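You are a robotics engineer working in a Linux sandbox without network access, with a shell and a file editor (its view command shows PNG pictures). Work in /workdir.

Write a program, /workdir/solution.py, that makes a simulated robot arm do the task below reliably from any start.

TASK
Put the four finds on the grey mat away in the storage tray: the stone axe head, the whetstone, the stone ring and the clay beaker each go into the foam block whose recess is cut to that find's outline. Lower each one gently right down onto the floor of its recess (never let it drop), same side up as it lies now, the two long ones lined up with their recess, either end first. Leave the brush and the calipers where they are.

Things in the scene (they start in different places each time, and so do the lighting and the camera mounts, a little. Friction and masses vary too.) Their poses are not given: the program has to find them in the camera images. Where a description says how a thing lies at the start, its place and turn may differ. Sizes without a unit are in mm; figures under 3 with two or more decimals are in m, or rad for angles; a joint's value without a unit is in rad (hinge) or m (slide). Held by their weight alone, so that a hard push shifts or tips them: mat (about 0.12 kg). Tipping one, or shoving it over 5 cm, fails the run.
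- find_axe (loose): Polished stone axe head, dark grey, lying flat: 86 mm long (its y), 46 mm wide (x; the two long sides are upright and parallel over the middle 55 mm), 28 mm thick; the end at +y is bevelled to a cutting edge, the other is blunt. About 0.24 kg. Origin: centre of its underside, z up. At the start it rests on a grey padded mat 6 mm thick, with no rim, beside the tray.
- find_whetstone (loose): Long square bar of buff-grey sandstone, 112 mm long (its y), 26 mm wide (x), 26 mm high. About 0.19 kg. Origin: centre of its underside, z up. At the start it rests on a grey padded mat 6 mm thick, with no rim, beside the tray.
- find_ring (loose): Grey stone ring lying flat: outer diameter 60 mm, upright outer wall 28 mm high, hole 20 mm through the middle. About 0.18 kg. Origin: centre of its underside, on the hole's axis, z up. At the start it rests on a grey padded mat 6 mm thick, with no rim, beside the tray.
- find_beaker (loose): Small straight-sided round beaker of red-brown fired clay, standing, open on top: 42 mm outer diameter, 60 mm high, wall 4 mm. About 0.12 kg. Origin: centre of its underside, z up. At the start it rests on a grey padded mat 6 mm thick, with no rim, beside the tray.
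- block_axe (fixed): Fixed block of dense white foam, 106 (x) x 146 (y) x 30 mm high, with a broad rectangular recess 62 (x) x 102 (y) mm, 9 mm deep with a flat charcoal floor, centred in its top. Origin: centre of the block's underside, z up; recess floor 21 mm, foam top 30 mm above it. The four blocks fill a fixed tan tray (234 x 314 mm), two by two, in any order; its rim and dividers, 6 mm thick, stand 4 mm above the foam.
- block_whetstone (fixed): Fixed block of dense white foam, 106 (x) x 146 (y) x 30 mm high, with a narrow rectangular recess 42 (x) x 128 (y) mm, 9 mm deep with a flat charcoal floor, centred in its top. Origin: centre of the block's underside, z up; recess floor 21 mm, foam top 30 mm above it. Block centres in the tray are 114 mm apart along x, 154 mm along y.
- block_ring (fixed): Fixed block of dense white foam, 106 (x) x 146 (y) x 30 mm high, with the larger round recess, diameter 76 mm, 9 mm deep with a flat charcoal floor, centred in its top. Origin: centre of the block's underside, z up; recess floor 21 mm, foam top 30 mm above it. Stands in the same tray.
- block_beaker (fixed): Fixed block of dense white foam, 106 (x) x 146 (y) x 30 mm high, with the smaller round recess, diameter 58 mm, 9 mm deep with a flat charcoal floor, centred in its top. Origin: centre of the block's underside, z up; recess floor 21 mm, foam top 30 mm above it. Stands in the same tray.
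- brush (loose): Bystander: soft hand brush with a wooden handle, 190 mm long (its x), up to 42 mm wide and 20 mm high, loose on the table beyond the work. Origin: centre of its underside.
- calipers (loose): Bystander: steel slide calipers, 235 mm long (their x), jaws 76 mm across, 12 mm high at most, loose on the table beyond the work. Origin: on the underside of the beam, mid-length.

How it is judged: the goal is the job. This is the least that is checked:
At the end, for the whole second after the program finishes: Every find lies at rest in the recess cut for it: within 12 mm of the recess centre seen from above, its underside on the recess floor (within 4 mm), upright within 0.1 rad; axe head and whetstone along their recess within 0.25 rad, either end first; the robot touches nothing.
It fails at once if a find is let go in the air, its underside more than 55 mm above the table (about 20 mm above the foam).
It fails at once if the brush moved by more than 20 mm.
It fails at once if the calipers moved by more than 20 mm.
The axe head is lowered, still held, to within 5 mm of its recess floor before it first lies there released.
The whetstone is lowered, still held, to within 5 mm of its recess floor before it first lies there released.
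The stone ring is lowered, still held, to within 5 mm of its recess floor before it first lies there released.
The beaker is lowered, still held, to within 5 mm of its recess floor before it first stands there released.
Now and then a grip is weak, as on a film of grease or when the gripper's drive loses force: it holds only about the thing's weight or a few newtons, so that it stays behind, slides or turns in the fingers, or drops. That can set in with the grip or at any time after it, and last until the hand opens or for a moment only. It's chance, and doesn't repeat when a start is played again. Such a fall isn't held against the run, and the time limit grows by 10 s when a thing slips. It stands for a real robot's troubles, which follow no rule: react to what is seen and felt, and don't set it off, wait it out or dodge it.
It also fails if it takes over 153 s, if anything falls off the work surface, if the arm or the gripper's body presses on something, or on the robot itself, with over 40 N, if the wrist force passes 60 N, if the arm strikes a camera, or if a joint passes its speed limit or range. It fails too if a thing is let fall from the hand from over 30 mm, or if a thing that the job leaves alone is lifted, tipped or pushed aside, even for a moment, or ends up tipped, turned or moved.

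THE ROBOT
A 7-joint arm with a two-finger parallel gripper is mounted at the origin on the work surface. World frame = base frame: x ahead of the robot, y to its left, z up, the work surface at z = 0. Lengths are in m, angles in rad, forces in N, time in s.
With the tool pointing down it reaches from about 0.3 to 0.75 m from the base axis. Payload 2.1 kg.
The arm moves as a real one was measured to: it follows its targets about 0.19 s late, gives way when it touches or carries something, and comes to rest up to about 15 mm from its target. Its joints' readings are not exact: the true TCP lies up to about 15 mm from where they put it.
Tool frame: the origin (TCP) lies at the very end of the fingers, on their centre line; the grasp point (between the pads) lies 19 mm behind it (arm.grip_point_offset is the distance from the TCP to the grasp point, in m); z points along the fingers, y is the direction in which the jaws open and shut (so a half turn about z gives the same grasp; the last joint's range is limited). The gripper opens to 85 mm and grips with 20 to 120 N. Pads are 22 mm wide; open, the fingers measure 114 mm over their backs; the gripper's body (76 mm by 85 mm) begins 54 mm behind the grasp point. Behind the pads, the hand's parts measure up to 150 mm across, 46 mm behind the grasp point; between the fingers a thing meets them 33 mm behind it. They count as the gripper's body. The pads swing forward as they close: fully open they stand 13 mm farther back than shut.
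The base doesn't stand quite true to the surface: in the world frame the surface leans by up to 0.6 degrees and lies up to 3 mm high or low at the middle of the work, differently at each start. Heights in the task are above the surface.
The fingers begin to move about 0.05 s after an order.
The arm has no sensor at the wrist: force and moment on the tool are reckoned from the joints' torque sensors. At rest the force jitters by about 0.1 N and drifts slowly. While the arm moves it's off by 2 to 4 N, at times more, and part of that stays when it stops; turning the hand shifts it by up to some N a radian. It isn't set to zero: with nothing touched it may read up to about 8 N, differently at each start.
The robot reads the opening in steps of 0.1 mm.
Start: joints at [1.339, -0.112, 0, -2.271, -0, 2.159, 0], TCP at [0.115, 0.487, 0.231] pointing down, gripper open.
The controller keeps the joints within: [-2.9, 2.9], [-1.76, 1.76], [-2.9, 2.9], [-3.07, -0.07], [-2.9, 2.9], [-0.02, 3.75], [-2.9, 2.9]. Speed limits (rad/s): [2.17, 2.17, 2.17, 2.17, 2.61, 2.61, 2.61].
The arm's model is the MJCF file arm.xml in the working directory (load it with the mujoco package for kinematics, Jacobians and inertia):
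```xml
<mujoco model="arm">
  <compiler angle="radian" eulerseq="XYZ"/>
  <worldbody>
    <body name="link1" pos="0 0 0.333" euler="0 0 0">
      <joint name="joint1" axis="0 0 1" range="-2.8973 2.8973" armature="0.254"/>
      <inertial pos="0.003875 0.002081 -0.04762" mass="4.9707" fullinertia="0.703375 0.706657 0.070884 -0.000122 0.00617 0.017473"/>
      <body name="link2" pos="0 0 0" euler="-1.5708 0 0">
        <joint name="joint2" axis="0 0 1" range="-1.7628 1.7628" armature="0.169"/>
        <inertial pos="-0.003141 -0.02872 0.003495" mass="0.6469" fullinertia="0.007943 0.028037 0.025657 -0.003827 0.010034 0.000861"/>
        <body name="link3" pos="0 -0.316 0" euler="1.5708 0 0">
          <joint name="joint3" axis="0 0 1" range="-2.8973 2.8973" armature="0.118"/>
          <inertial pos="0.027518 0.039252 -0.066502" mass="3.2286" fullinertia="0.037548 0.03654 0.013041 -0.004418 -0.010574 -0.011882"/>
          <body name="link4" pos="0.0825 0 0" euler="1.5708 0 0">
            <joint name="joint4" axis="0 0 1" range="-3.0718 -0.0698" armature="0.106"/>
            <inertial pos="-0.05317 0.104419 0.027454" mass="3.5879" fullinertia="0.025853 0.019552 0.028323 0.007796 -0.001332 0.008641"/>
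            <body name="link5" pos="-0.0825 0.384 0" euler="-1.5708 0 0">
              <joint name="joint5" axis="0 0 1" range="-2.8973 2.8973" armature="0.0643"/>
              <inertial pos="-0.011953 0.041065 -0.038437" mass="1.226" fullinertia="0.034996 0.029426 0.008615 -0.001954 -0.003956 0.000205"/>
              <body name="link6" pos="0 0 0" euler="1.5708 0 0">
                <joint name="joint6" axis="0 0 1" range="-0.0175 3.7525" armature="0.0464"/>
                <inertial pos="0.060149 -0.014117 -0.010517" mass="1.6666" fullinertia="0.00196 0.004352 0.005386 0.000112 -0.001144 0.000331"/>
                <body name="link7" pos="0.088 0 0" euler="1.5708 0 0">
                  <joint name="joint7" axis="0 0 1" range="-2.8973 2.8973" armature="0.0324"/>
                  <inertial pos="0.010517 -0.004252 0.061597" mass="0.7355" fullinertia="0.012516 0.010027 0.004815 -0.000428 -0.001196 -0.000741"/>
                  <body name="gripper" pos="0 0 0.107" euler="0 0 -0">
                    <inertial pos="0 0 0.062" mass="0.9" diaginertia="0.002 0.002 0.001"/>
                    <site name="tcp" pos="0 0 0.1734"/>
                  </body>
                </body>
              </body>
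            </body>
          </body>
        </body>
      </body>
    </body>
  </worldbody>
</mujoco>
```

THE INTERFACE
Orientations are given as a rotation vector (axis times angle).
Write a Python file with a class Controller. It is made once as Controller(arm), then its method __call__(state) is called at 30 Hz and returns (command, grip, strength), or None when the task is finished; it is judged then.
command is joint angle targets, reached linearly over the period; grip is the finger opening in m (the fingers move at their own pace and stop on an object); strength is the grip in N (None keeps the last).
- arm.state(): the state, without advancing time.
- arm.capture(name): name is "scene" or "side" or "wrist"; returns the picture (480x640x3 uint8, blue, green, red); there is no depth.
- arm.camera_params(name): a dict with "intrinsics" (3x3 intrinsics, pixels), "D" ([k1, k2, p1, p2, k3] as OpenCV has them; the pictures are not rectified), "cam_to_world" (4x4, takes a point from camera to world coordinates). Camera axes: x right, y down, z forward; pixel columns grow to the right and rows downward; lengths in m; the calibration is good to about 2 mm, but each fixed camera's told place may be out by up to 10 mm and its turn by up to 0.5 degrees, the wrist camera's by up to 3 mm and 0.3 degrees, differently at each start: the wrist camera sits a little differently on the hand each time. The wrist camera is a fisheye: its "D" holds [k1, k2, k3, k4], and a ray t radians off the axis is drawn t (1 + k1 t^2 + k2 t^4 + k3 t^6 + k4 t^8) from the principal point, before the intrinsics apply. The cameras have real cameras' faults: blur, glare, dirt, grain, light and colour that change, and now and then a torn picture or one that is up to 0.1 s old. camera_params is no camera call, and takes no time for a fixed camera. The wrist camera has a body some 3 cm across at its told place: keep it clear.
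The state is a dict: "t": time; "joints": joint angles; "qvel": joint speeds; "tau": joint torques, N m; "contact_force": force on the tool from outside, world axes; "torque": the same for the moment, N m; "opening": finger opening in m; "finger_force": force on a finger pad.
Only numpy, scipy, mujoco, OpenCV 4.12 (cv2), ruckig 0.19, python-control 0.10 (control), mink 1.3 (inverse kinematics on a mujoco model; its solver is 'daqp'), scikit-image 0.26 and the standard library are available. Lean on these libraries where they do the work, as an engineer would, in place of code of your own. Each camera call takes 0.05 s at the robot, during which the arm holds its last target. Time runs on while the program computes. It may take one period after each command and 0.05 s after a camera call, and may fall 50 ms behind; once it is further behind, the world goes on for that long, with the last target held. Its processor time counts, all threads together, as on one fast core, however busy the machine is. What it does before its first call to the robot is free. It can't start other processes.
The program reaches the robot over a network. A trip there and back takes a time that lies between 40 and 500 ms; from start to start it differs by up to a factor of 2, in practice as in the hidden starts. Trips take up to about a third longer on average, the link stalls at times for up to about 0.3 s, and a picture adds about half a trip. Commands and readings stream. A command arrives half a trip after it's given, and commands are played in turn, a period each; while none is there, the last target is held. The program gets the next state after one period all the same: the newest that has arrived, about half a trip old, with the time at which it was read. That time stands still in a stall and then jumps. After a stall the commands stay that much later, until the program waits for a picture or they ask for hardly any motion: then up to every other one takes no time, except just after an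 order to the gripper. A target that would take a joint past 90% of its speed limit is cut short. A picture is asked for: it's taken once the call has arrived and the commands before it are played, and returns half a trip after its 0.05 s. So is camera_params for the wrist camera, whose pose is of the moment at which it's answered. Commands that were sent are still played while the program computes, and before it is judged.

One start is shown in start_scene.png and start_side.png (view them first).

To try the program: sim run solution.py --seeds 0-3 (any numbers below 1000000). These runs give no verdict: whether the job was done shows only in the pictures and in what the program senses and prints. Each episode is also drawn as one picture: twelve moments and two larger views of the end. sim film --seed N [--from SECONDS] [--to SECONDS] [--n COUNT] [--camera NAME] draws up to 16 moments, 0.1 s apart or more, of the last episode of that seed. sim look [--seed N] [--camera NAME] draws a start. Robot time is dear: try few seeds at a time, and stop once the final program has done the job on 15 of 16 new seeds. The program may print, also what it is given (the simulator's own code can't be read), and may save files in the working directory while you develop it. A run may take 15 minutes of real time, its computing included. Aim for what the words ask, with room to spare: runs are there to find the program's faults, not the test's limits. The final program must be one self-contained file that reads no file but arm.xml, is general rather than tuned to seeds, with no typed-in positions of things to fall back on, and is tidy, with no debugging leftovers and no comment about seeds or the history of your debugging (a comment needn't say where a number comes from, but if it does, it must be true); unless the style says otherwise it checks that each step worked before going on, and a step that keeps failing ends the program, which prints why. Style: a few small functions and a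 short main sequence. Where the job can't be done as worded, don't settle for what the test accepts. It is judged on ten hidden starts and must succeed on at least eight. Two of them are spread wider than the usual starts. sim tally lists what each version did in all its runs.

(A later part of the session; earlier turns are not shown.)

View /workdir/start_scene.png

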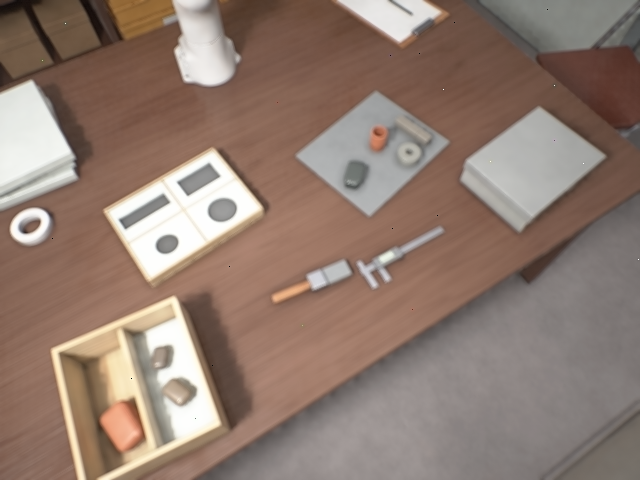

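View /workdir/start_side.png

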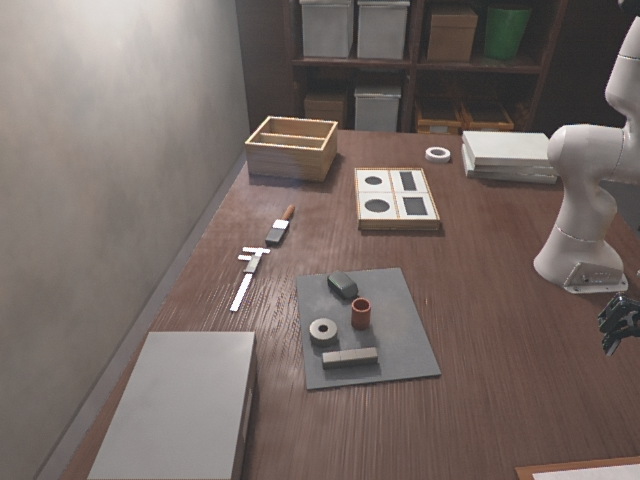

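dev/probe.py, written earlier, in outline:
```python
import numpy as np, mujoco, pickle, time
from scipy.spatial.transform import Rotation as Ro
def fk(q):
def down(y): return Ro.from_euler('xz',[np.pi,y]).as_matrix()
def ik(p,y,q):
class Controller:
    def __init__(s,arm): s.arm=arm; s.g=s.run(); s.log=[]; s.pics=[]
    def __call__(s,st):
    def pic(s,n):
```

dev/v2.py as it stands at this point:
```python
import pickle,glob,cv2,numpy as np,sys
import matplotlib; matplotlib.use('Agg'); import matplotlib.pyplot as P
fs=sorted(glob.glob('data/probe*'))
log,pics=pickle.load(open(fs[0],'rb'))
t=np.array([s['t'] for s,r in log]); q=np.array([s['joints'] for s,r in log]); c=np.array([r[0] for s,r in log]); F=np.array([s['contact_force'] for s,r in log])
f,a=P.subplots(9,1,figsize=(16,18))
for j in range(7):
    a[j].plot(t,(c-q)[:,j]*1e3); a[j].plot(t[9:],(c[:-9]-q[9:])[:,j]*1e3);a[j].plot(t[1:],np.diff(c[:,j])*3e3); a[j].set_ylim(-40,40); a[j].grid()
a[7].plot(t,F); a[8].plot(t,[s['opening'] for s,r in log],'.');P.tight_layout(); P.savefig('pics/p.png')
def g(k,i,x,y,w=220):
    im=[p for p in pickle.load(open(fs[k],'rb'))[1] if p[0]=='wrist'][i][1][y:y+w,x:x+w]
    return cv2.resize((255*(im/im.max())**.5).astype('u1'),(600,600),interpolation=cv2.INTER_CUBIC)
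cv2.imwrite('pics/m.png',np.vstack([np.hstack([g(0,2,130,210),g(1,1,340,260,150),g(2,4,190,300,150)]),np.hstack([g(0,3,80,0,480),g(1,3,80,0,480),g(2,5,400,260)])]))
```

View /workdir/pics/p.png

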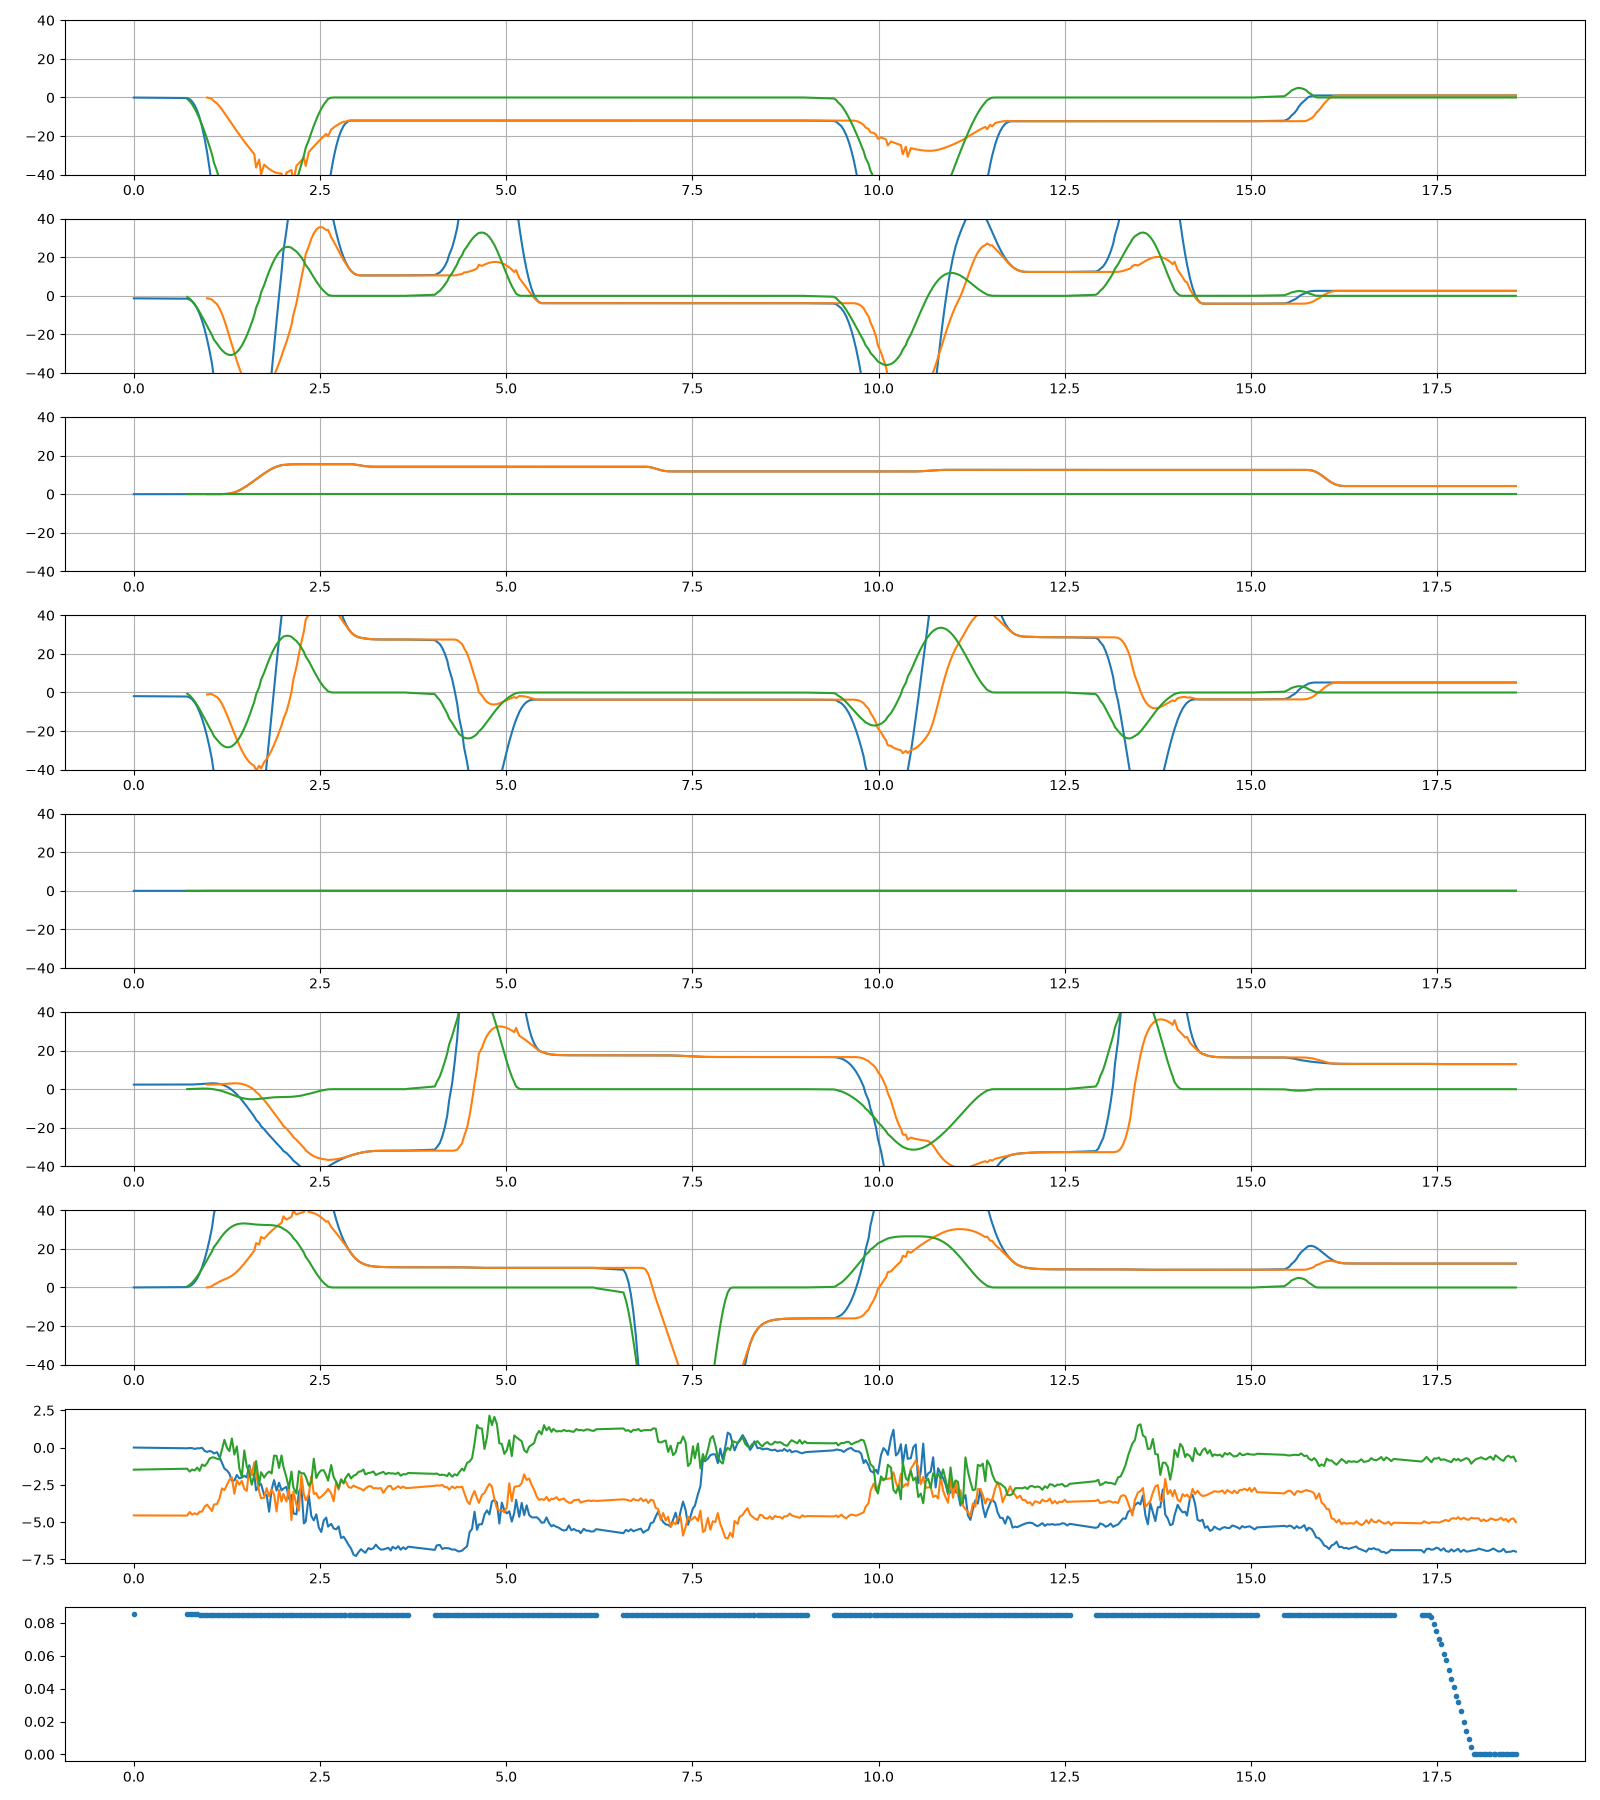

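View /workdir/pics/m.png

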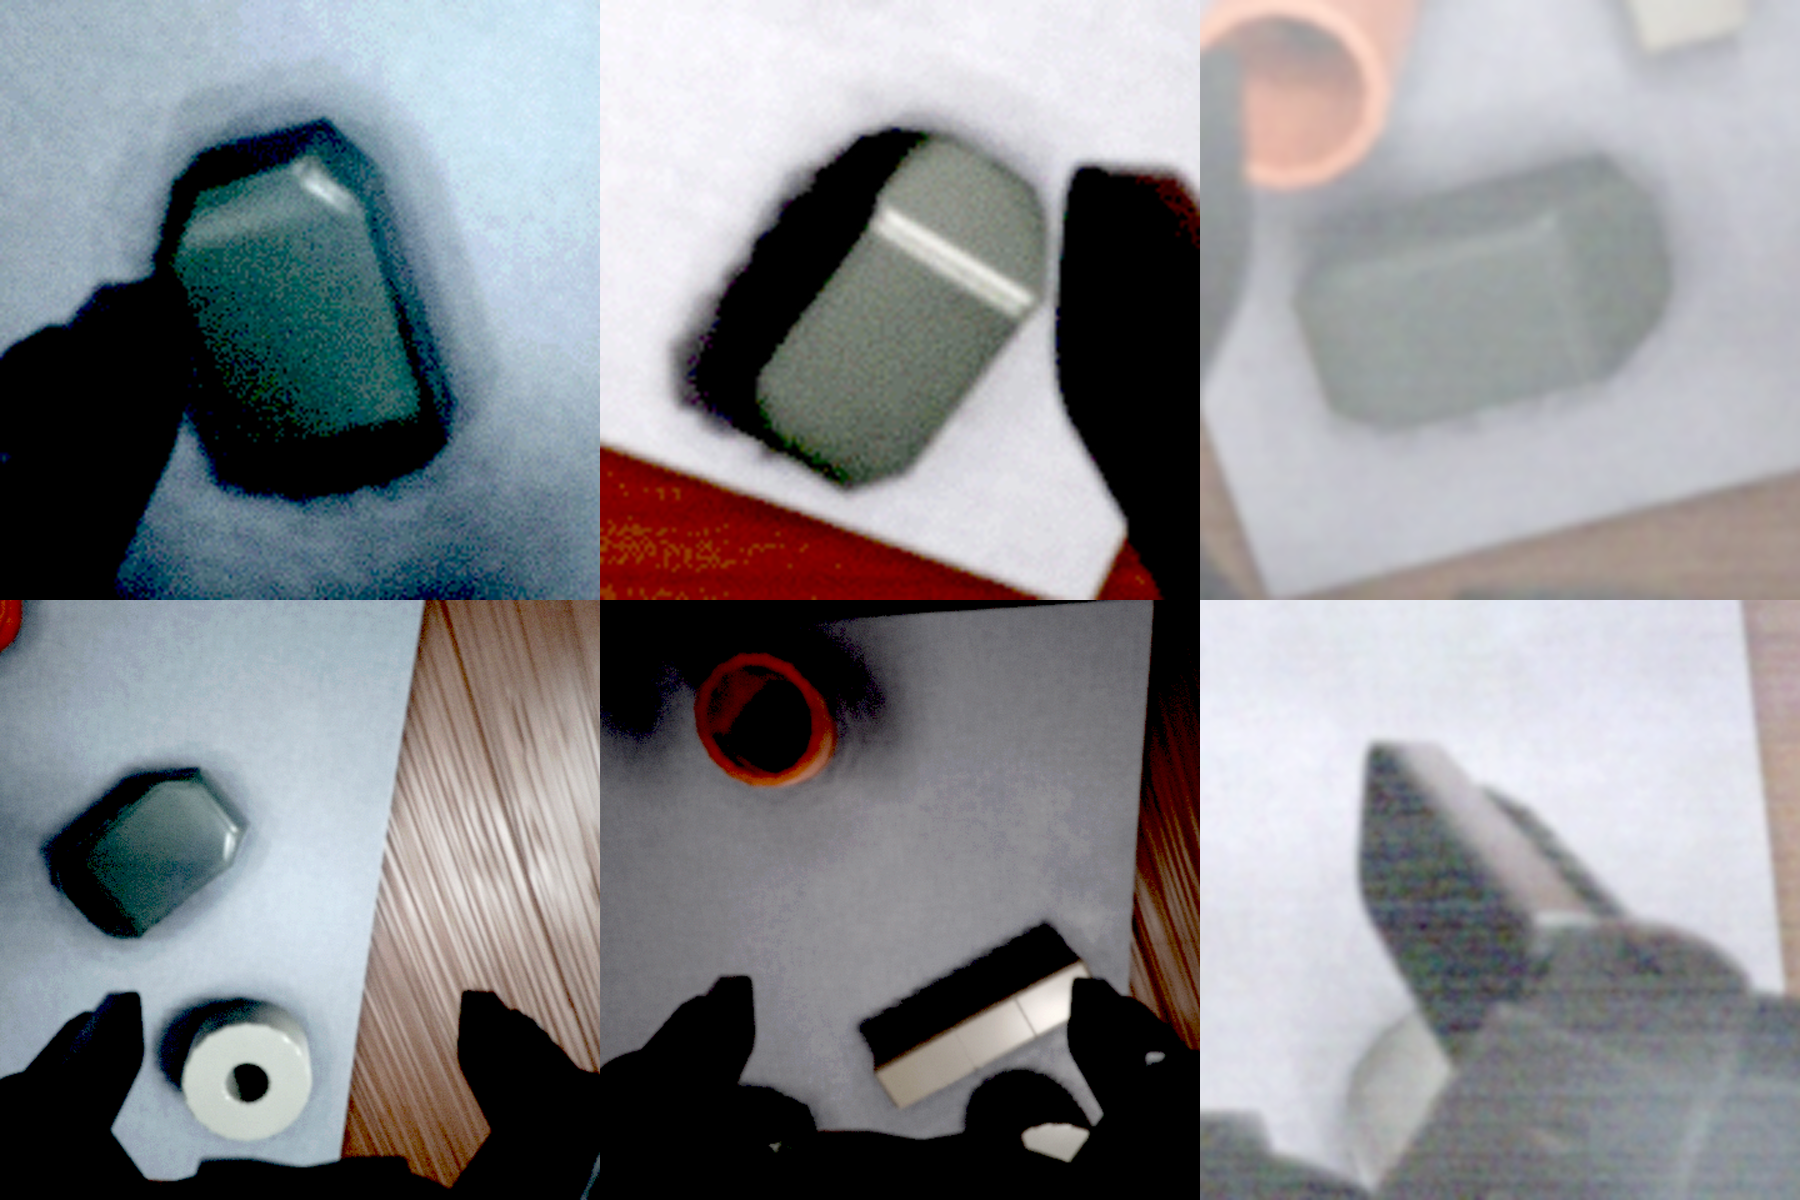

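```bash
cd /workdir; cat > dev/v3.py <<'E'
import pickle,glob,cv2,numpy as np,sys,mujoco
sys.path.insert(0,'dev')
from probe import fk,M,D
np.set_printoptions(precision=2,suppress=True,linewidth=160)
fs=sorted(glob.glob('data/probe*'))
log,pics=pickle.load(open(fs[0],'rb'))
t=np.array([s['t'] for s,r in log])
for kx in (400,750):
  for i in list(np.where(np.diff(t)>.25)[0]):
    s,r=log[i]; fk(s['joints']); J=np.zeros((6,7)); mujoco.mj_jacSite(M,D,J[:3],J[3:],0)
    K=np.diag([40,30,50,25,35,25,10])+J.T@np.diag([kx]*3+[15]*3)@J
    print(kx,round(t[i],1),K@(r[0]-s['joints']), np.sign(s['joints']-log[i-36][0]['joints'])*(abs(s['joints']-log[i-36][0]['joints'])>2e-4), 1e3*J@(r[0]-s['joints']))
E
python dev/v3.py
cat > dev/snap.py <<'E'
import pickle,time,numpy as np
class Controller:
    def __init__(s,arm): s.arm=arm
    def __call__(s,st):
        d=[(n,s.arm.capture(n),s.arm.camera_params(n),s.arm.state()) for n in ['scene','side','wrist']]
        k=int(abs(d[0][2]['cam_to_world'][0,3])*1e6); print('key',k)
        pickle.dump(([],d),open(f'data/snap_{k}.pk','wb'))
E
sim run dev/snap.py --seeds 0-19 | grep -E "key|ran" | paste - -
```

```text
400 0.0 [-0.01 -0.07 -0.   -0.02 -0.    0.08  0.  ] [ 1. -1.  1.  1. -0. -1.  1.] [ 0.02 -0.01  0.    1.72 -0.41 -0.06]
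400 3.7 [-0.45 -0.4   0.74  1.55  0.1  -0.68  0.23] [-1.  1.  1.  1. -0. -1.  1.] [ 1.08  1.32  4.53 -8.19 12.75 -8.39]
400 6.2 [-0.35 -1.07  0.85  1.27  0.15  1.2   0.22] [-0.  1.  0. -1.  0.  1. -0.] [  2.98   2.69   1.87   7.66 -15.91  -7.78]
400 9.0 [-0.24 -1.02  0.83  1.19 -0.17  1.13 -0.4 ] [-0.  0. -0. -0. -0.  0. -1.] [  3.24   1.47   1.8    7.62 -14.94  15.79]
400 12.6 [-0.66 -0.25  0.47  1.5   0.04 -0.73  0.23] [-1.  1.  0.  1.  0. -1.  1.] [ 1.42 -0.81  4.11  4.74 15.81 -9.28]
400 15.1 [-0.57 -1.07  0.55  1.23  0.12  1.14  0.23] [ 0.  1. -0. -1. -0.  1. -0.] [  3.44  -1.21   1.95  -6.4  -15.66  -8.91]
400 16.9 [ 0.45 -1.03  0.63  1.89  0.2   1.28  0.23] [-0. -0.  1. -0.  0.  1.  1.] [  6.41   0.06   1.86  -6.25 -14.38  -7.12]
750 0.0 [-0.01 -0.07 -0.01 -0.02 -0.    0.08  0.  ] [ 1. -1.  1.  1. -0. -1.  1.] [ 0.02 -0.01  0.    1.72 -0.41 -0.06]
750 3.7 [-0.32 -1.23  0.87  2.5   0.15 -0.39  0.23] [-1.  1.  1.  1. -0. -1.  1.] [ 1.08  1.32  4.53 -8.19 12.75 -8.39]
750 6.2 [-0.13 -1.68  1.07  2.22  0.2   1.63  0.22] [-0.  1.  0. -1.  0.  1. -0.] [  2.98   2.69   1.87   7.66 -15.91  -7.78]
750 9.0 [-0.23 -1.6   0.84  2.09 -0.17  1.53 -0.4 ] [-0.  0. -0. -0. -0.  0. -1.] [  3.24   1.47   1.8    7.62 -14.94  15.79]
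750 12.6 [-0.69 -1.    0.44  2.4   0.03 -0.43  0.23] [-1.  1.  0.  1.  0. -1.  1.] [ 1.42 -0.81  4.11  4.74 15.81 -9.28]
750 15.1 [-0.52 -1.68  0.6   2.17  0.13  1.55  0.23] [ 0.  1. -0. -1. -0.  1. -0.] [  3.44  -1.21   1.95  -6.4  -15.66  -8.91]
750 16.9 [ 0.9  -1.78  1.08  3.22  0.31  1.92  0.23] [-0. -0.  1. -0.  0.  1.  1.] [  6.41   0.06   1.86  -6.25 -14.38  -7.12]
seed 0: ran (2.03 s)	    key 1139015
seed 1: ran (2.03 s)	    key 1152023
seed 2: ran (1.87 s)	    key 1154955
seed 3: ran (1.95 s)	    key 1146679
seed 4: ran (1.89 s)	    key 1160862
seed 5: ran (2.04 s)	    key 1147259
seed 6: ran (2.09 s)	    key 1149153
seed 7: ran (2.07 s)	    key 1127066
seed 8: ran (1.86 s)	    key 1178076
seed 9: ran (1.92 s)	    key 1151055
seed 10: ran (1.97 s)	    key 1149227
seed 11: ran (2.01 s)	    key 1128648
seed 12: ran (1.86 s)	    key 1137448
seed 13: ran (1.86 s)	    key 1167337
seed 14: ran (2.14 s)	    key 1151497
seed 15: ran (2.07 s)	    key 1137552
seed 16: ran (2.06 s)	    key 1165927
seed 17: ran (2.05 s)	    key 1151377
seed 18: ran (1.92 s)	    key 1142768
seed 19: ran (2.12 s)	    key 1160682
```

```bash
cd /workdir; i=0; for k in 1139015 1152023 1154955 1146679 1160862 1147259 1149153 1127066 1178076 1151055 1149227 1128648 1137448 1167337 1151497 1137552 1165927 1151377 1142768 1160682; do mv data/snap_$k.pk data/s$(printf %02d $i).pk; i=$((i+1)); done
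cat > dev/vis.py <<'E'
import itertools
from collections import namedtuple

import cv2
import numpy as np
from scipy import ndimage
from scipy.spatial import ConvexHull
from scipy.spatial.transform import Rotation

cv2.setNumThreads(1)
MM = 1e-3
UP = np.array([0.0, 0.0, 1.0])
MAT_TOP, FLOOR, FOAM_TOP, RIM_TOP = 6 * MM, 21 * MM, 30 * MM, 34 * MM
CELLS = np.array([[-57, -77, 0], [57, -77, 0], [-57, 77, 0], [57, 77, 0]]) * MM


# ---------------------------------------------------------------- poses (4x4 matrices)

def pose(position, yaw=0.0):
    matrix = np.eye(4)
    matrix[:2, :2] = [[np.cos(yaw), -np.sin(yaw)], [np.sin(yaw), np.cos(yaw)]]
    matrix[:3, 3] = position
    return matrix


def apply(matrix, points):
    return points @ matrix[:3, :3].T + matrix[:3, 3]


def nudged(matrix, step):
    """Shift a pose by step[:3] and turn it about its own origin by step[3:]."""
    result = pose(matrix[:3, 3] + step[:3])
    result[:3, :3] = cv2.Rodrigues(step[3:])[0] @ matrix[:3, :3]
    return result


def yaw_of(matrix):
    return np.arctan2(matrix[1, 0], matrix[0, 0])


def unit(vectors):
    return vectors / (np.linalg.norm(vectors, axis=-1, keepdims=True) + 1e-12)


# ---------------------------------------------------------------- edge models
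# A model is an array of edge samples: (point, tangent, normal of one face, normal of the other).
# A sample shows when just one of its two faces looks at the camera.

def rectangle(x, y):
    return np.array([[-x, -y, 0], [x, -y, 0], [x, y, 0], [-x, y, 0]]) * MM / 2


def circle(diameter):
    angle = np.linspace(0, 2 * np.pi, 32, endpoint=False)
    return np.c_[np.cos(angle), np.sin(angle), 0 * angle] * diameter * MM / 2


def edge(a, b, face=UP, other=-UP):
    count = max(1, round(np.linalg.norm(b - a) / (3 * MM)))
    return [(a + (b - a) * (i + 0.5) / count, unit(b - a), face, other) for i in range(count)]


def sides(outline):
    return zip(outline, np.roll(outline, -1, axis=0))


def solid(corners, mouth=()):
    """Creases and possible silhouette edges of a convex body, and the rim of a hole in its top."""
    hull, samples = ConvexHull(corners), []
    for i, neighbours in enumerate(hull.neighbors):
        for j in neighbours[neighbours > i]:
            a, b = corners[np.intersect1d(hull.simplices[i], hull.simplices[j])]
            face, other = sorted(hull.equations[[i, j], :3], key=lambda normal: -normal[2])
            if face @ other < 0.999:
                crease = face @ other < 0.5 and face[2] > 0.5
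                samples += edge(a, b, face, 0 * UP if crease else other)
    for a, b in sides(mouth):
        samples += edge(a, b)
    return np.array(samples)


def prism(outline, height):
    return np.vstack([outline, outline + UP * height * MM])


def pocket(outline, bottom, top):
    """The visible border of a pocket's floor: the foot of the far wall, the lip of the near one."""
    samples = []
    for a, b in sides(outline):
        wall = np.cross(UP, unit(b - a))
        samples += edge(a + UP * top, b + UP * top, UP, wall)
        samples += edge(a + UP * bottom, b + UP * bottom, -UP, wall)
    return np.array(samples)


def shifted(model, offset):
    return model + np.outer([1, 0, 0, 0], offset)


AXE_HALF = np.array([[15, -43, 0], [15, -43, 24], [23, -31, 0], [23, -31, 28], [23, 18, 28],
                     [23, 24, 0], [23, 24, 23], [15, 43, 6]]) * MM
Find = namedtuple("Find", "model width length height tint recess")
FINDS = {
    "beaker": Find(solid(prism(circle(42), 60), circle(34) + UP * 60 * MM), .042, .042, .060, (0, -1, 1), circle(58)),
    "ring": Find(solid(prism(circle(60), 28), circle(20) + UP * 28 * MM), .060, .060, .028, (-3, 3, 0), circle(76)),
    "whetstone": Find(solid(prism(rectangle(26, 112), 26)), .026, .112, .026, (-3, 3, 0), rectangle(42, 128)),
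    "axe": Find(solid(np.vstack([AXE_HALF, AXE_HALF * [-1, 1, 1]])), .046, .086, .028, (-1, 3, -3), rectangle(62, 102)),
}
RECESS = {name: pocket(find.recess, FLOOR, FOAM_TOP) for name, find in FINDS.items()}
FRAME = np.vstack([shifted(pocket(rectangle(108, 148), FOAM_TOP, RIM_TOP)[::3], cell) for cell in CELLS])


def tray_model(order):
    return np.vstack([FRAME] + [shifted(RECESS[name], cell) for name, cell in zip(order, CELLS)])


# ---------------------------------------------------------------- seeing

class View:
    """One picture, levelled for exposure, with its camera."""

    def __init__(self, picture, params, hidden=()):
        self.K, self.D, self.camera = (np.array(params[k]) for k in ("intrinsics", "D", "cam_to_world"))
        smooth = cv2.GaussianBlur(picture.astype(np.float32), (0, 0), 0.9)
        self.image = np.sqrt(smooth / np.float32(np.percentile(smooth[::4, ::4], 97) + 1) + 0.03)
        self.channels = cv2.transform(self.image, np.array([[.3, .4, .3], [-1.6, .8, .8], [0, -1, 1]]))
        self.clear = np.zeros(picture.shape[:2], np.float32)
        self.clear[6:-6, 6:-6] = 1
        for corners in hidden:
            cv2.fillConvexPoly(self.clear, cv2.convexHull(self.project(corners).astype(np.int32)), 0)
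        grain = np.linalg.norm(self.channels[1::4] - self.channels[::4], axis=2)
        self.noise = max(0.006, 2 * np.median(grain))

    def project(self, points):
        local = (points - self.camera[:3, 3]) @ self.camera[:3, :3]
        flat = local[..., :2] / np.maximum(local[..., 2:], MM)
        radius = np.linalg.norm(flat, axis=-1, keepdims=True) + 1e-12
        if len(self.D) == 4:
            angle = np.arctan(radius)
            flat *= angle / radius * np.polyval([*self.D[::-1], 1], np.minimum(angle, 0.8) ** 2)
        else:
            flat *= np.polyval([*self.D[[4, 1, 0]], 1], np.minimum(radius, 1) ** 2)
        return (flat * np.diag(self.K)[:2] + self.K[:2, 2]).astype(np.float32)


def sample(image, pixels):
    return cv2.remap(image, pixels.astype(np.float32), None, cv2.INTER_LINEAR)


def ground_grid(centre, half_size, step):
    x, y = (np.arange(-half, half, step) for half in np.broadcast_to(half_size, 2))
    return np.dstack([*np.meshgrid(x, y), np.zeros((len(y), len(x)))]) + centre


def edge_field(view, grid):
    """Edges as seen on a level grid, each as the cosine and sine of twice its direction."""
    pixels = view.project(grid)
    plan = cv2.GaussianBlur(sample(view.channels, pixels), (0, 0), 0.7)
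    gx, gy = (cv2.Sobel(plan, -1, dx, 1 - dx, scale=1 / 8) for dx in (1, 0))
    weight = cv2.erode(sample(view.clear, pixels), None) / ((gx * gx + gy * gy).sum(2) + (3 * view.noise) ** 2)
    field = np.float32(np.dstack([(gy * gy - gx * gx).sum(2), -2 * (gx * gy).sum(2)]) * weight[..., None])
    return field - cv2.blur(field, (15, 15))


def match(view, model, grid, yaws):
    """Score a model standing on each grid point; returns the best score and its yaw there."""
    step, top = grid[0, 1, 0] - grid[0, 0, 0], model[:, 0, 2].max()
    field = np.dstack([edge_field(view, grid + UP * z) for z in (model[:, 0, 2].min(), top)])
    model = model[abs(model[:, 1, 2]) < 0.8]
    upper = model[:, 0, 2] > model[:, 0, 2].mean()
    half = int(np.linalg.norm(model[:, 0, :2], axis=1).max() / step) + 2
    field = np.pad(field, ((half, half), (half, half), (0, 0)))
    scores = []
    for yaw in yaws:
        column, row = np.rint(apply(pose(0, yaw), model[:, 0])[:, :2].T / step).astype(int) + half
        angle = 2 * (np.arctan2(model[:, 1, 1], model[:, 1, 0]) + yaw)
        template = np.zeros((2 * half + 1, 2 * half + 1, 4), np.float32)
        for k, part in enumerate((np.cos(angle), np.sin(angle))):
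            np.add.at(template, (row, column, 2 * upper + k), part * (1 + upper) / len(model))
        scores.append(cv2.matchTemplate(field, template, cv2.TM_CCORR))
    return np.max(scores, axis=0), np.asarray(yaws)[np.argmax(scores, axis=0)]


def peaks(grid, score, yaw, count):
    spots = np.argwhere(score == ndimage.maximum_filter(score, 5))
    best = spots[np.argsort(-score[tuple(spots.T)])[:count]]
    return [pose(grid[i, j], yaw[i, j]) for i, j in best]


def edge_offsets(view, model, at, reach):
    """Look for the picture's edge across each visible sample.
    Returns the points, their pixels and normals, the offsets in pixels and the edge strengths."""
    eye = apply(np.linalg.inv(at), view.camera[:3, 3]) - model[:, 0]
    facing = np.einsum("nfk,nk->nf", model[:, 2:], eye) > 0
    points, tangents = model[facing[:, 0] != facing[:, 1], :2].swapaxes(0, 1)
    pixels = view.project(apply(at, points))
    along = unit(view.project(apply(at, points + MM * tangents)) - pixels)
    normals = along[:, ::-1] * [1, -1]
    steps = np.arange(-int(2 * reach) - 3, int(2 * reach) + 4)
    line = pixels[:, None] + steps[:, None] * normals[:, None]
    profile = np.mean([sample(view.channels, line + s * along[:, None]) for s in (-2, 0, 2)], axis=0)
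    slope = np.linalg.norm(np.gradient(profile, axis=1), axis=2)
    left, middle, right = slope[:, :-2], slope[:, 1:-1], slope[:, 2:]
    offsets = steps[1:-1] + np.clip((right - left) / (2 * abs(2 * middle - left - right) + 1e-9), -.5, .5)
    clear = sample(view.clear, line)[:, 1:-1] > 0.99
    strength = (middle > np.maximum(left, right)) * clear * middle ** 2 / (middle ** 2 + (1.5 * view.noise) ** 2)
    best = np.arange(len(points)), np.argmax(strength * np.exp(-0.5 * (offsets / reach) ** 2), axis=1)
    seen = clear[:, len(steps) // 2 - 1]
    return [part[seen] for part in (points, pixels, normals, offsets[best], strength[best])] + [seen.mean()]


def support(view, model, at):
    """Share of the model's visible edges that the picture confirms."""
    *_, offsets, strength, seen = edge_offsets(view, model, at, 1.5)
    return np.sum(strength * np.exp(-0.5 * (offsets / 1.5) ** 2)) / (len(offsets) + 1) * min(1, seen / 0.4)


def refine(view, model, start, spread, reaches=(5, 4, 3, 2, 1.5, 1.5)):
    """Fit a pose to the picture's edges; spread says how far each of its six parts may be off."""
    step, spread = np.zeros(6), np.array(spread)
    for reach in reaches:
        points, pixels, normals, offsets, strength, _ = edge_offsets(view, model, nudged(start, step), reach)
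        moved = [view.project(apply(nudged(start, step + d), points)) for d in np.eye(6) * MM]
        jacobian = np.einsum("dnk,nk->nd", np.array(moved) - pixels, normals) / MM
        wanted = offsets + jacobian @ step
        for _ in range(4):
            weight = 0.3 * strength / (1 + ((wanted - jacobian @ step) / (0.6 * reach)) ** 2)
            weighted = jacobian.T * weight
            step = np.linalg.solve(weighted @ jacobian + np.diag(spread ** -2), weighted @ wanted)
    return nudged(start, step)


def turns(name):
    return {"whetstone": np.arange(0, np.pi, np.pi / 36), "axe": np.arange(0, 2 * np.pi, np.pi / 20)}.get(name, [0.0])

LEVEL = (.01, .01, .005, .003, .003, .2)
FLAT = (.01, .01, .001, .001, .001, .2)

def find_tray(view):
    grid = ground_grid([.45, 0, 0], (.45, .75), 5 * MM)
    every = np.vstack([tray_model([name] * 4) for name in FINDS])
    rough = peaks(grid, *match(view, every, grid, np.arange(0, np.pi, np.pi / 45)), 4)
    trays = []
    for at in rough:
        at = refine(view, every, at, FLAT, (3, 2))
        order = max(itertools.permutations(FINDS), key=lambda o: support(view, tray_model(o)[len(FRAME)::3], at))
        at = refine(view, tray_model(order), at, FLAT)
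        trays.append((support(view, tray_model(order), at), order, at))
    return sorted(trays, key=lambda t: -t[0])
E
cat > dev/t1.py <<'E'
import sys,pickle,time; sys.path.insert(0,'dev')
from vis import *
np.set_printoptions(precision=3,suppress=True,linewidth=160)
def draw(im,v,model,at,c=(0,255,0)):
    for p in edge_offsets(v,model,at,1)[1]: im[int(round(p[1])),int(round(p[0]))]=c
out=[]
for s in range(20):
    d=pickle.load(open(f'data/s{s:02d}.pk','rb'))[1]
    V=[View(im,c) for n,im,c,_ in d[:2]]
    t=time.process_time(); R=[find_tray(v) for v in V]; t1=time.process_time()
    print(s,[(np.round([x[0] for x in r],2),''.join(n[0] for n in r[0][1]),r[0][2][:2,3],round(float(yaw_of(r[0][2])),2)) for r in R])
    grid=ground_grid([.45,0,MAT_TOP],(.35,.65),3*MM)
    ok=(abs(apply(np.linalg.inv(R[0][0][2]),grid))[...,:2]>[.13,.17]).any(2)
    S={}
    for n,f in FINDS.items():
        S[n]=sum(ndimage.maximum_filter(match(v,f.model,grid,turns(n))[0],7) for v in V)*ok
    tot=sum(ndimage.maximum_filter(x,90) for x in S.values()); c=grid[tot==tot.max()].mean(0)
    near=(abs(grid-c)<.14).all(2)
    im=sample(d[0][1],V[0].project(grid+UP*.02)); msg=''
    for n,x in S.items():
        i,j=np.unravel_index((x*near).argmax(),x.shape); cv2.putText(im,n[0],(j-4,i+4),0,.5,(0,255,0))
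        far=np.linalg.norm(grid-grid[i,j],axis=2)>.05
        msg+=f' {n} {x[i,j]:.2f}/{x[far].max():.2f}'
    print('   ',msg,c,round(t1-t,2),round(time.process_time()-t1,2)); out.append(im)
cv2.imwrite('pics/m.png',np.vstack([np.hstack((out+out[:1])[i:i+7]) for i in (0,7,14)]))
E
OMP_NUM_THREADS=1 python dev/t1.py
```

View /workdir/pics/m.png

```text
0 [(array([0.23, 0.22, 0.2 , 0.14]), 'abwr', array([ 0.785, -0.544]), 3.04), (array([0.89, 0.56, 0.55, 0.53]), 'brwa', array([0.525, 0.164]), 3.0)]
     beaker 1.30/0.88 ring 1.11/0.56 whetstone 0.61/0.74 axe 0.74/0.69 [ 0.658 -0.182  0.006] 2.11 5.86
1 [(array([0.78, 0.5 , 0.41, 0.29]), 'wbar', array([ 0.488, -0.309]), 0.14), (array([0.78, 0.57, 0.53, 0.5 ]), 'wbar', array([ 0.483, -0.317]), 0.14)]
     beaker 2.02/1.02 ring 1.57/0.75 whetstone 0.78/0.75 axe 0.90/0.91 [0.501 0.137 0.006] 2.45 6.53
2 [(array([0.59, 0.44, 0.38, 0.33]), 'wabr', array([0.49 , 0.198]), 3.03), (array([0.9 , 0.56, 0.54, 0.54]), 'wabr', array([0.509, 0.188]), 3.02)]
     beaker 2.06/1.18 ring 1.34/0.83 whetstone 0.81/0.84 axe 0.96/0.89 [ 0.61  -0.239  0.006] 2.24 4.61
3 [(array([0.63, 0.42, 0.41, 0.4 ]), 'awbr', array([ 0.507, -0.179]), 0.03), (array([0.85, 0.6 , 0.56, 0.55]), 'awbr', array([ 0.506, -0.188]), 0.02)]
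     beaker 2.26/1.01 ring 1.32/0.74 whetstone 0.83/0.82 axe 0.84/0.66 [0.586 0.292 0.006] 1.51 5.19
4 [(array([0.73, 0.46, 0.44, 0.38]), 'arwb', array([0.498, 0.289]), 3.02), (array([0.71, 0.56, 0.48, 0.4 ]), 'arwb', array([0.518, 0.276]), 3.02)]
     beaker 1.65/0.84 ring 1.01/0.64 whetstone 0.60/0.64 axe 0.68/0.59 [ 0.667 -0.029  0.006] 2.4 6.66
5 [(array([0.56, 0.42, 0.36, 0.3 ]), 'abwr', array([ 0.539, -0.164]), 3.09), (array([0.68, 0.58, 0.47, 0.45]), 'abwr', array([ 0.545, -0.157]), 3.07)]
     beaker 1.45/0.85 ring 0.97/0.46 whetstone 0.64/0.77 axe 0.68/0.56 [0.415 0.22  0.006] 2.19 5.72
6 [(array([0.77, 0.48, 0.47, 0.41]), 'abwr', array([0.549, 0.229]), -0.03), (array([0.83, 0.6 , 0.54, 0.49]), 'abwr', array([0.554, 0.221]), -0.04)]
     beaker 1.77/1.00 ring 1.26/0.80 whetstone 0.70/0.73 axe 0.92/0.72 [ 0.614 -0.169  0.006] 2.21 6.43
7 [(array([0.75, 0.51, 0.43, 0.41]), 'rbaw', array([ 0.512, -0.253]), 3.06), (array([0.76, 0.59, 0.49, 0.47]), 'rbaw', array([ 0.529, -0.261]), 3.06)]
     beaker 2.12/0.97 ring 1.38/0.75 whetstone 0.75/0.79 axe 0.81/0.68 [0.531 0.149 0.006] 2.25 5.91
8 [(array([0.6 , 0.39, 0.37, 0.34]), 'arwb', array([0.479, 0.142]), 0.08), (array([0.82, 0.61, 0.55, 0.52]), 'arwb', array([0.462, 0.13 ]), 0.08)]
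     beaker 1.85/1.18 ring 1.30/0.72 whetstone 0.84/0.81 axe 0.89/0.81 [ 0.526 -0.327  0.006] 2.18 5.79
9 [(array([0.69, 0.45, 0.45, 0.4 ]), 'abrw', array([ 0.55 , -0.151]), 0.09), (array([0.83, 0.56, 0.54, 0.52]), 'abrw', array([ 0.564, -0.136]), 0.1)]
     beaker 2.24/0.98 ring 1.29/0.72 whetstone 0.75/0.82 axe 0.93/0.87 [0.457 0.256 0.006] 2.26 6.46
10 [(array([0.38, 0.37, 0.35, 0.34]), 'rawb', array([ 0.775, -0.496]), 1.48), (array([0.86, 0.67, 0.56, 0.54]), 'rwab', array([0.532, 0.231]), 3.04)]
     beaker 1.99/1.11 ring 1.43/0.75 whetstone 0.84/0.84 axe 0.90/0.70 [ 0.532 -0.168  0.006] 2.31 6.58
11 [(array([0.73, 0.47, 0.4 , 0.37]), 'warb', array([0.482, 0.094]), 3.0), (array([0.69, 0.53, 0.46, 0.45]), 'warb', array([0.503, 0.092]), 3.0)]
     beaker 1.92/1.42 ring 1.55/0.79 whetstone 0.93/0.76 axe 0.94/0.82 [ 0.414 -0.284  0.006] 2.42 6.57
12 [(array([0.69, 0.45, 0.41, 0.4 ]), 'bwra', array([ 0.501, -0.247]), 3.04), (array([0.8 , 0.64, 0.58, 0.53]), 'bwra', array([ 0.505, -0.255]), 3.05)]
     beaker 2.13/0.98 ring 1.64/0.78 whetstone 0.74/0.78 axe 0.96/0.68 [0.522 0.193 0.006] 2.42 6.63
13 [(array([0.7 , 0.48, 0.41, 0.38]), 'bwra', array([ 0.492, -0.162]), 3.07), (array([0.89, 0.63, 0.54, 0.52]), 'bwra', array([ 0.494, -0.176]), 3.07)]
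     beaker 1.90/1.17 ring 1.47/0.73 whetstone 1.02/0.85 axe 1.00/0.92 [0.471 0.198 0.006] 2.33 6.06
14 [(array([0.56, 0.44, 0.38, 0.31]), 'awrb', array([ 0.496, -0.296]), 0.12), (array([0.79, 0.55, 0.47, 0.46]), 'awrb', array([ 0.511, -0.312]), 0.11)]
     beaker 1.55/0.88 ring 0.91/0.68 whetstone 0.62/0.65 axe 0.69/0.58 [0.457 0.226 0.006] 2.04 5.78
15 [(array([0.74, 0.52, 0.44, 0.41]), 'wabr', array([0.52 , 0.321]), 3.01), (array([0.84, 0.57, 0.56, 0.54]), 'wabr', array([0.518, 0.318]), 3.0)]
     beaker 1.80/1.08 ring 1.29/0.77 whetstone 0.97/0.93 axe 0.87/0.71 [ 0.61  -0.059  0.006] 2.35 6.65
16 [(array([0.73, 0.44, 0.43, 0.38]), 'abwr', array([ 0.425, -0.276]), 3.1), (array([0.73, 0.54, 0.43, 0.4 ]), 'abwr', array([ 0.433, -0.317]), 3.1)]
     beaker 2.04/1.04 ring 1.45/0.70 whetstone 0.75/0.69 axe 0.91/0.90 [0.586 0.192 0.006] 2.48 6.66
17 [(array([0.36, 0.31, 0.26, 0.24]), 'barw', array([ 0.711, -0.532]), 3.08), (array([0.77, 0.5 , 0.48, 0.42]), 'arwb', array([0.504, 0.204]), -0.04)]
     beaker 1.63/1.03 ring 1.03/0.73 whetstone 0.59/0.71 axe 0.75/0.59 [ 0.477 -0.35   0.006] 2.36 6.47
18 [(array([0.73, 0.46, 0.4 , 0.35]), 'rabw', array([ 0.548, -0.224]), 3.01), (array([0.77, 0.57, 0.56, 0.56]), 'rabw', array([ 0.544, -0.221]), 3.01)]
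     beaker 2.04/1.06 ring 1.35/0.75 whetstone 0.84/0.83 axe 0.83/0.69 [0.602 0.157 0.006] 2.56 7.01
19 [(array([0.67, 0.46, 0.41, 0.41]), 'rwab', array([ 0.451, -0.183]), 3.02), (array([0.79, 0.6 , 0.53, 0.51]), 'rwab', array([ 0.476, -0.193]), 3.02)]
     beaker 2.08/1.40 ring 1.53/0.77 whetstone 0.95/0.79 axe 0.98/0.99 [0.499 0.21  0.006] 2.52 6.59
```

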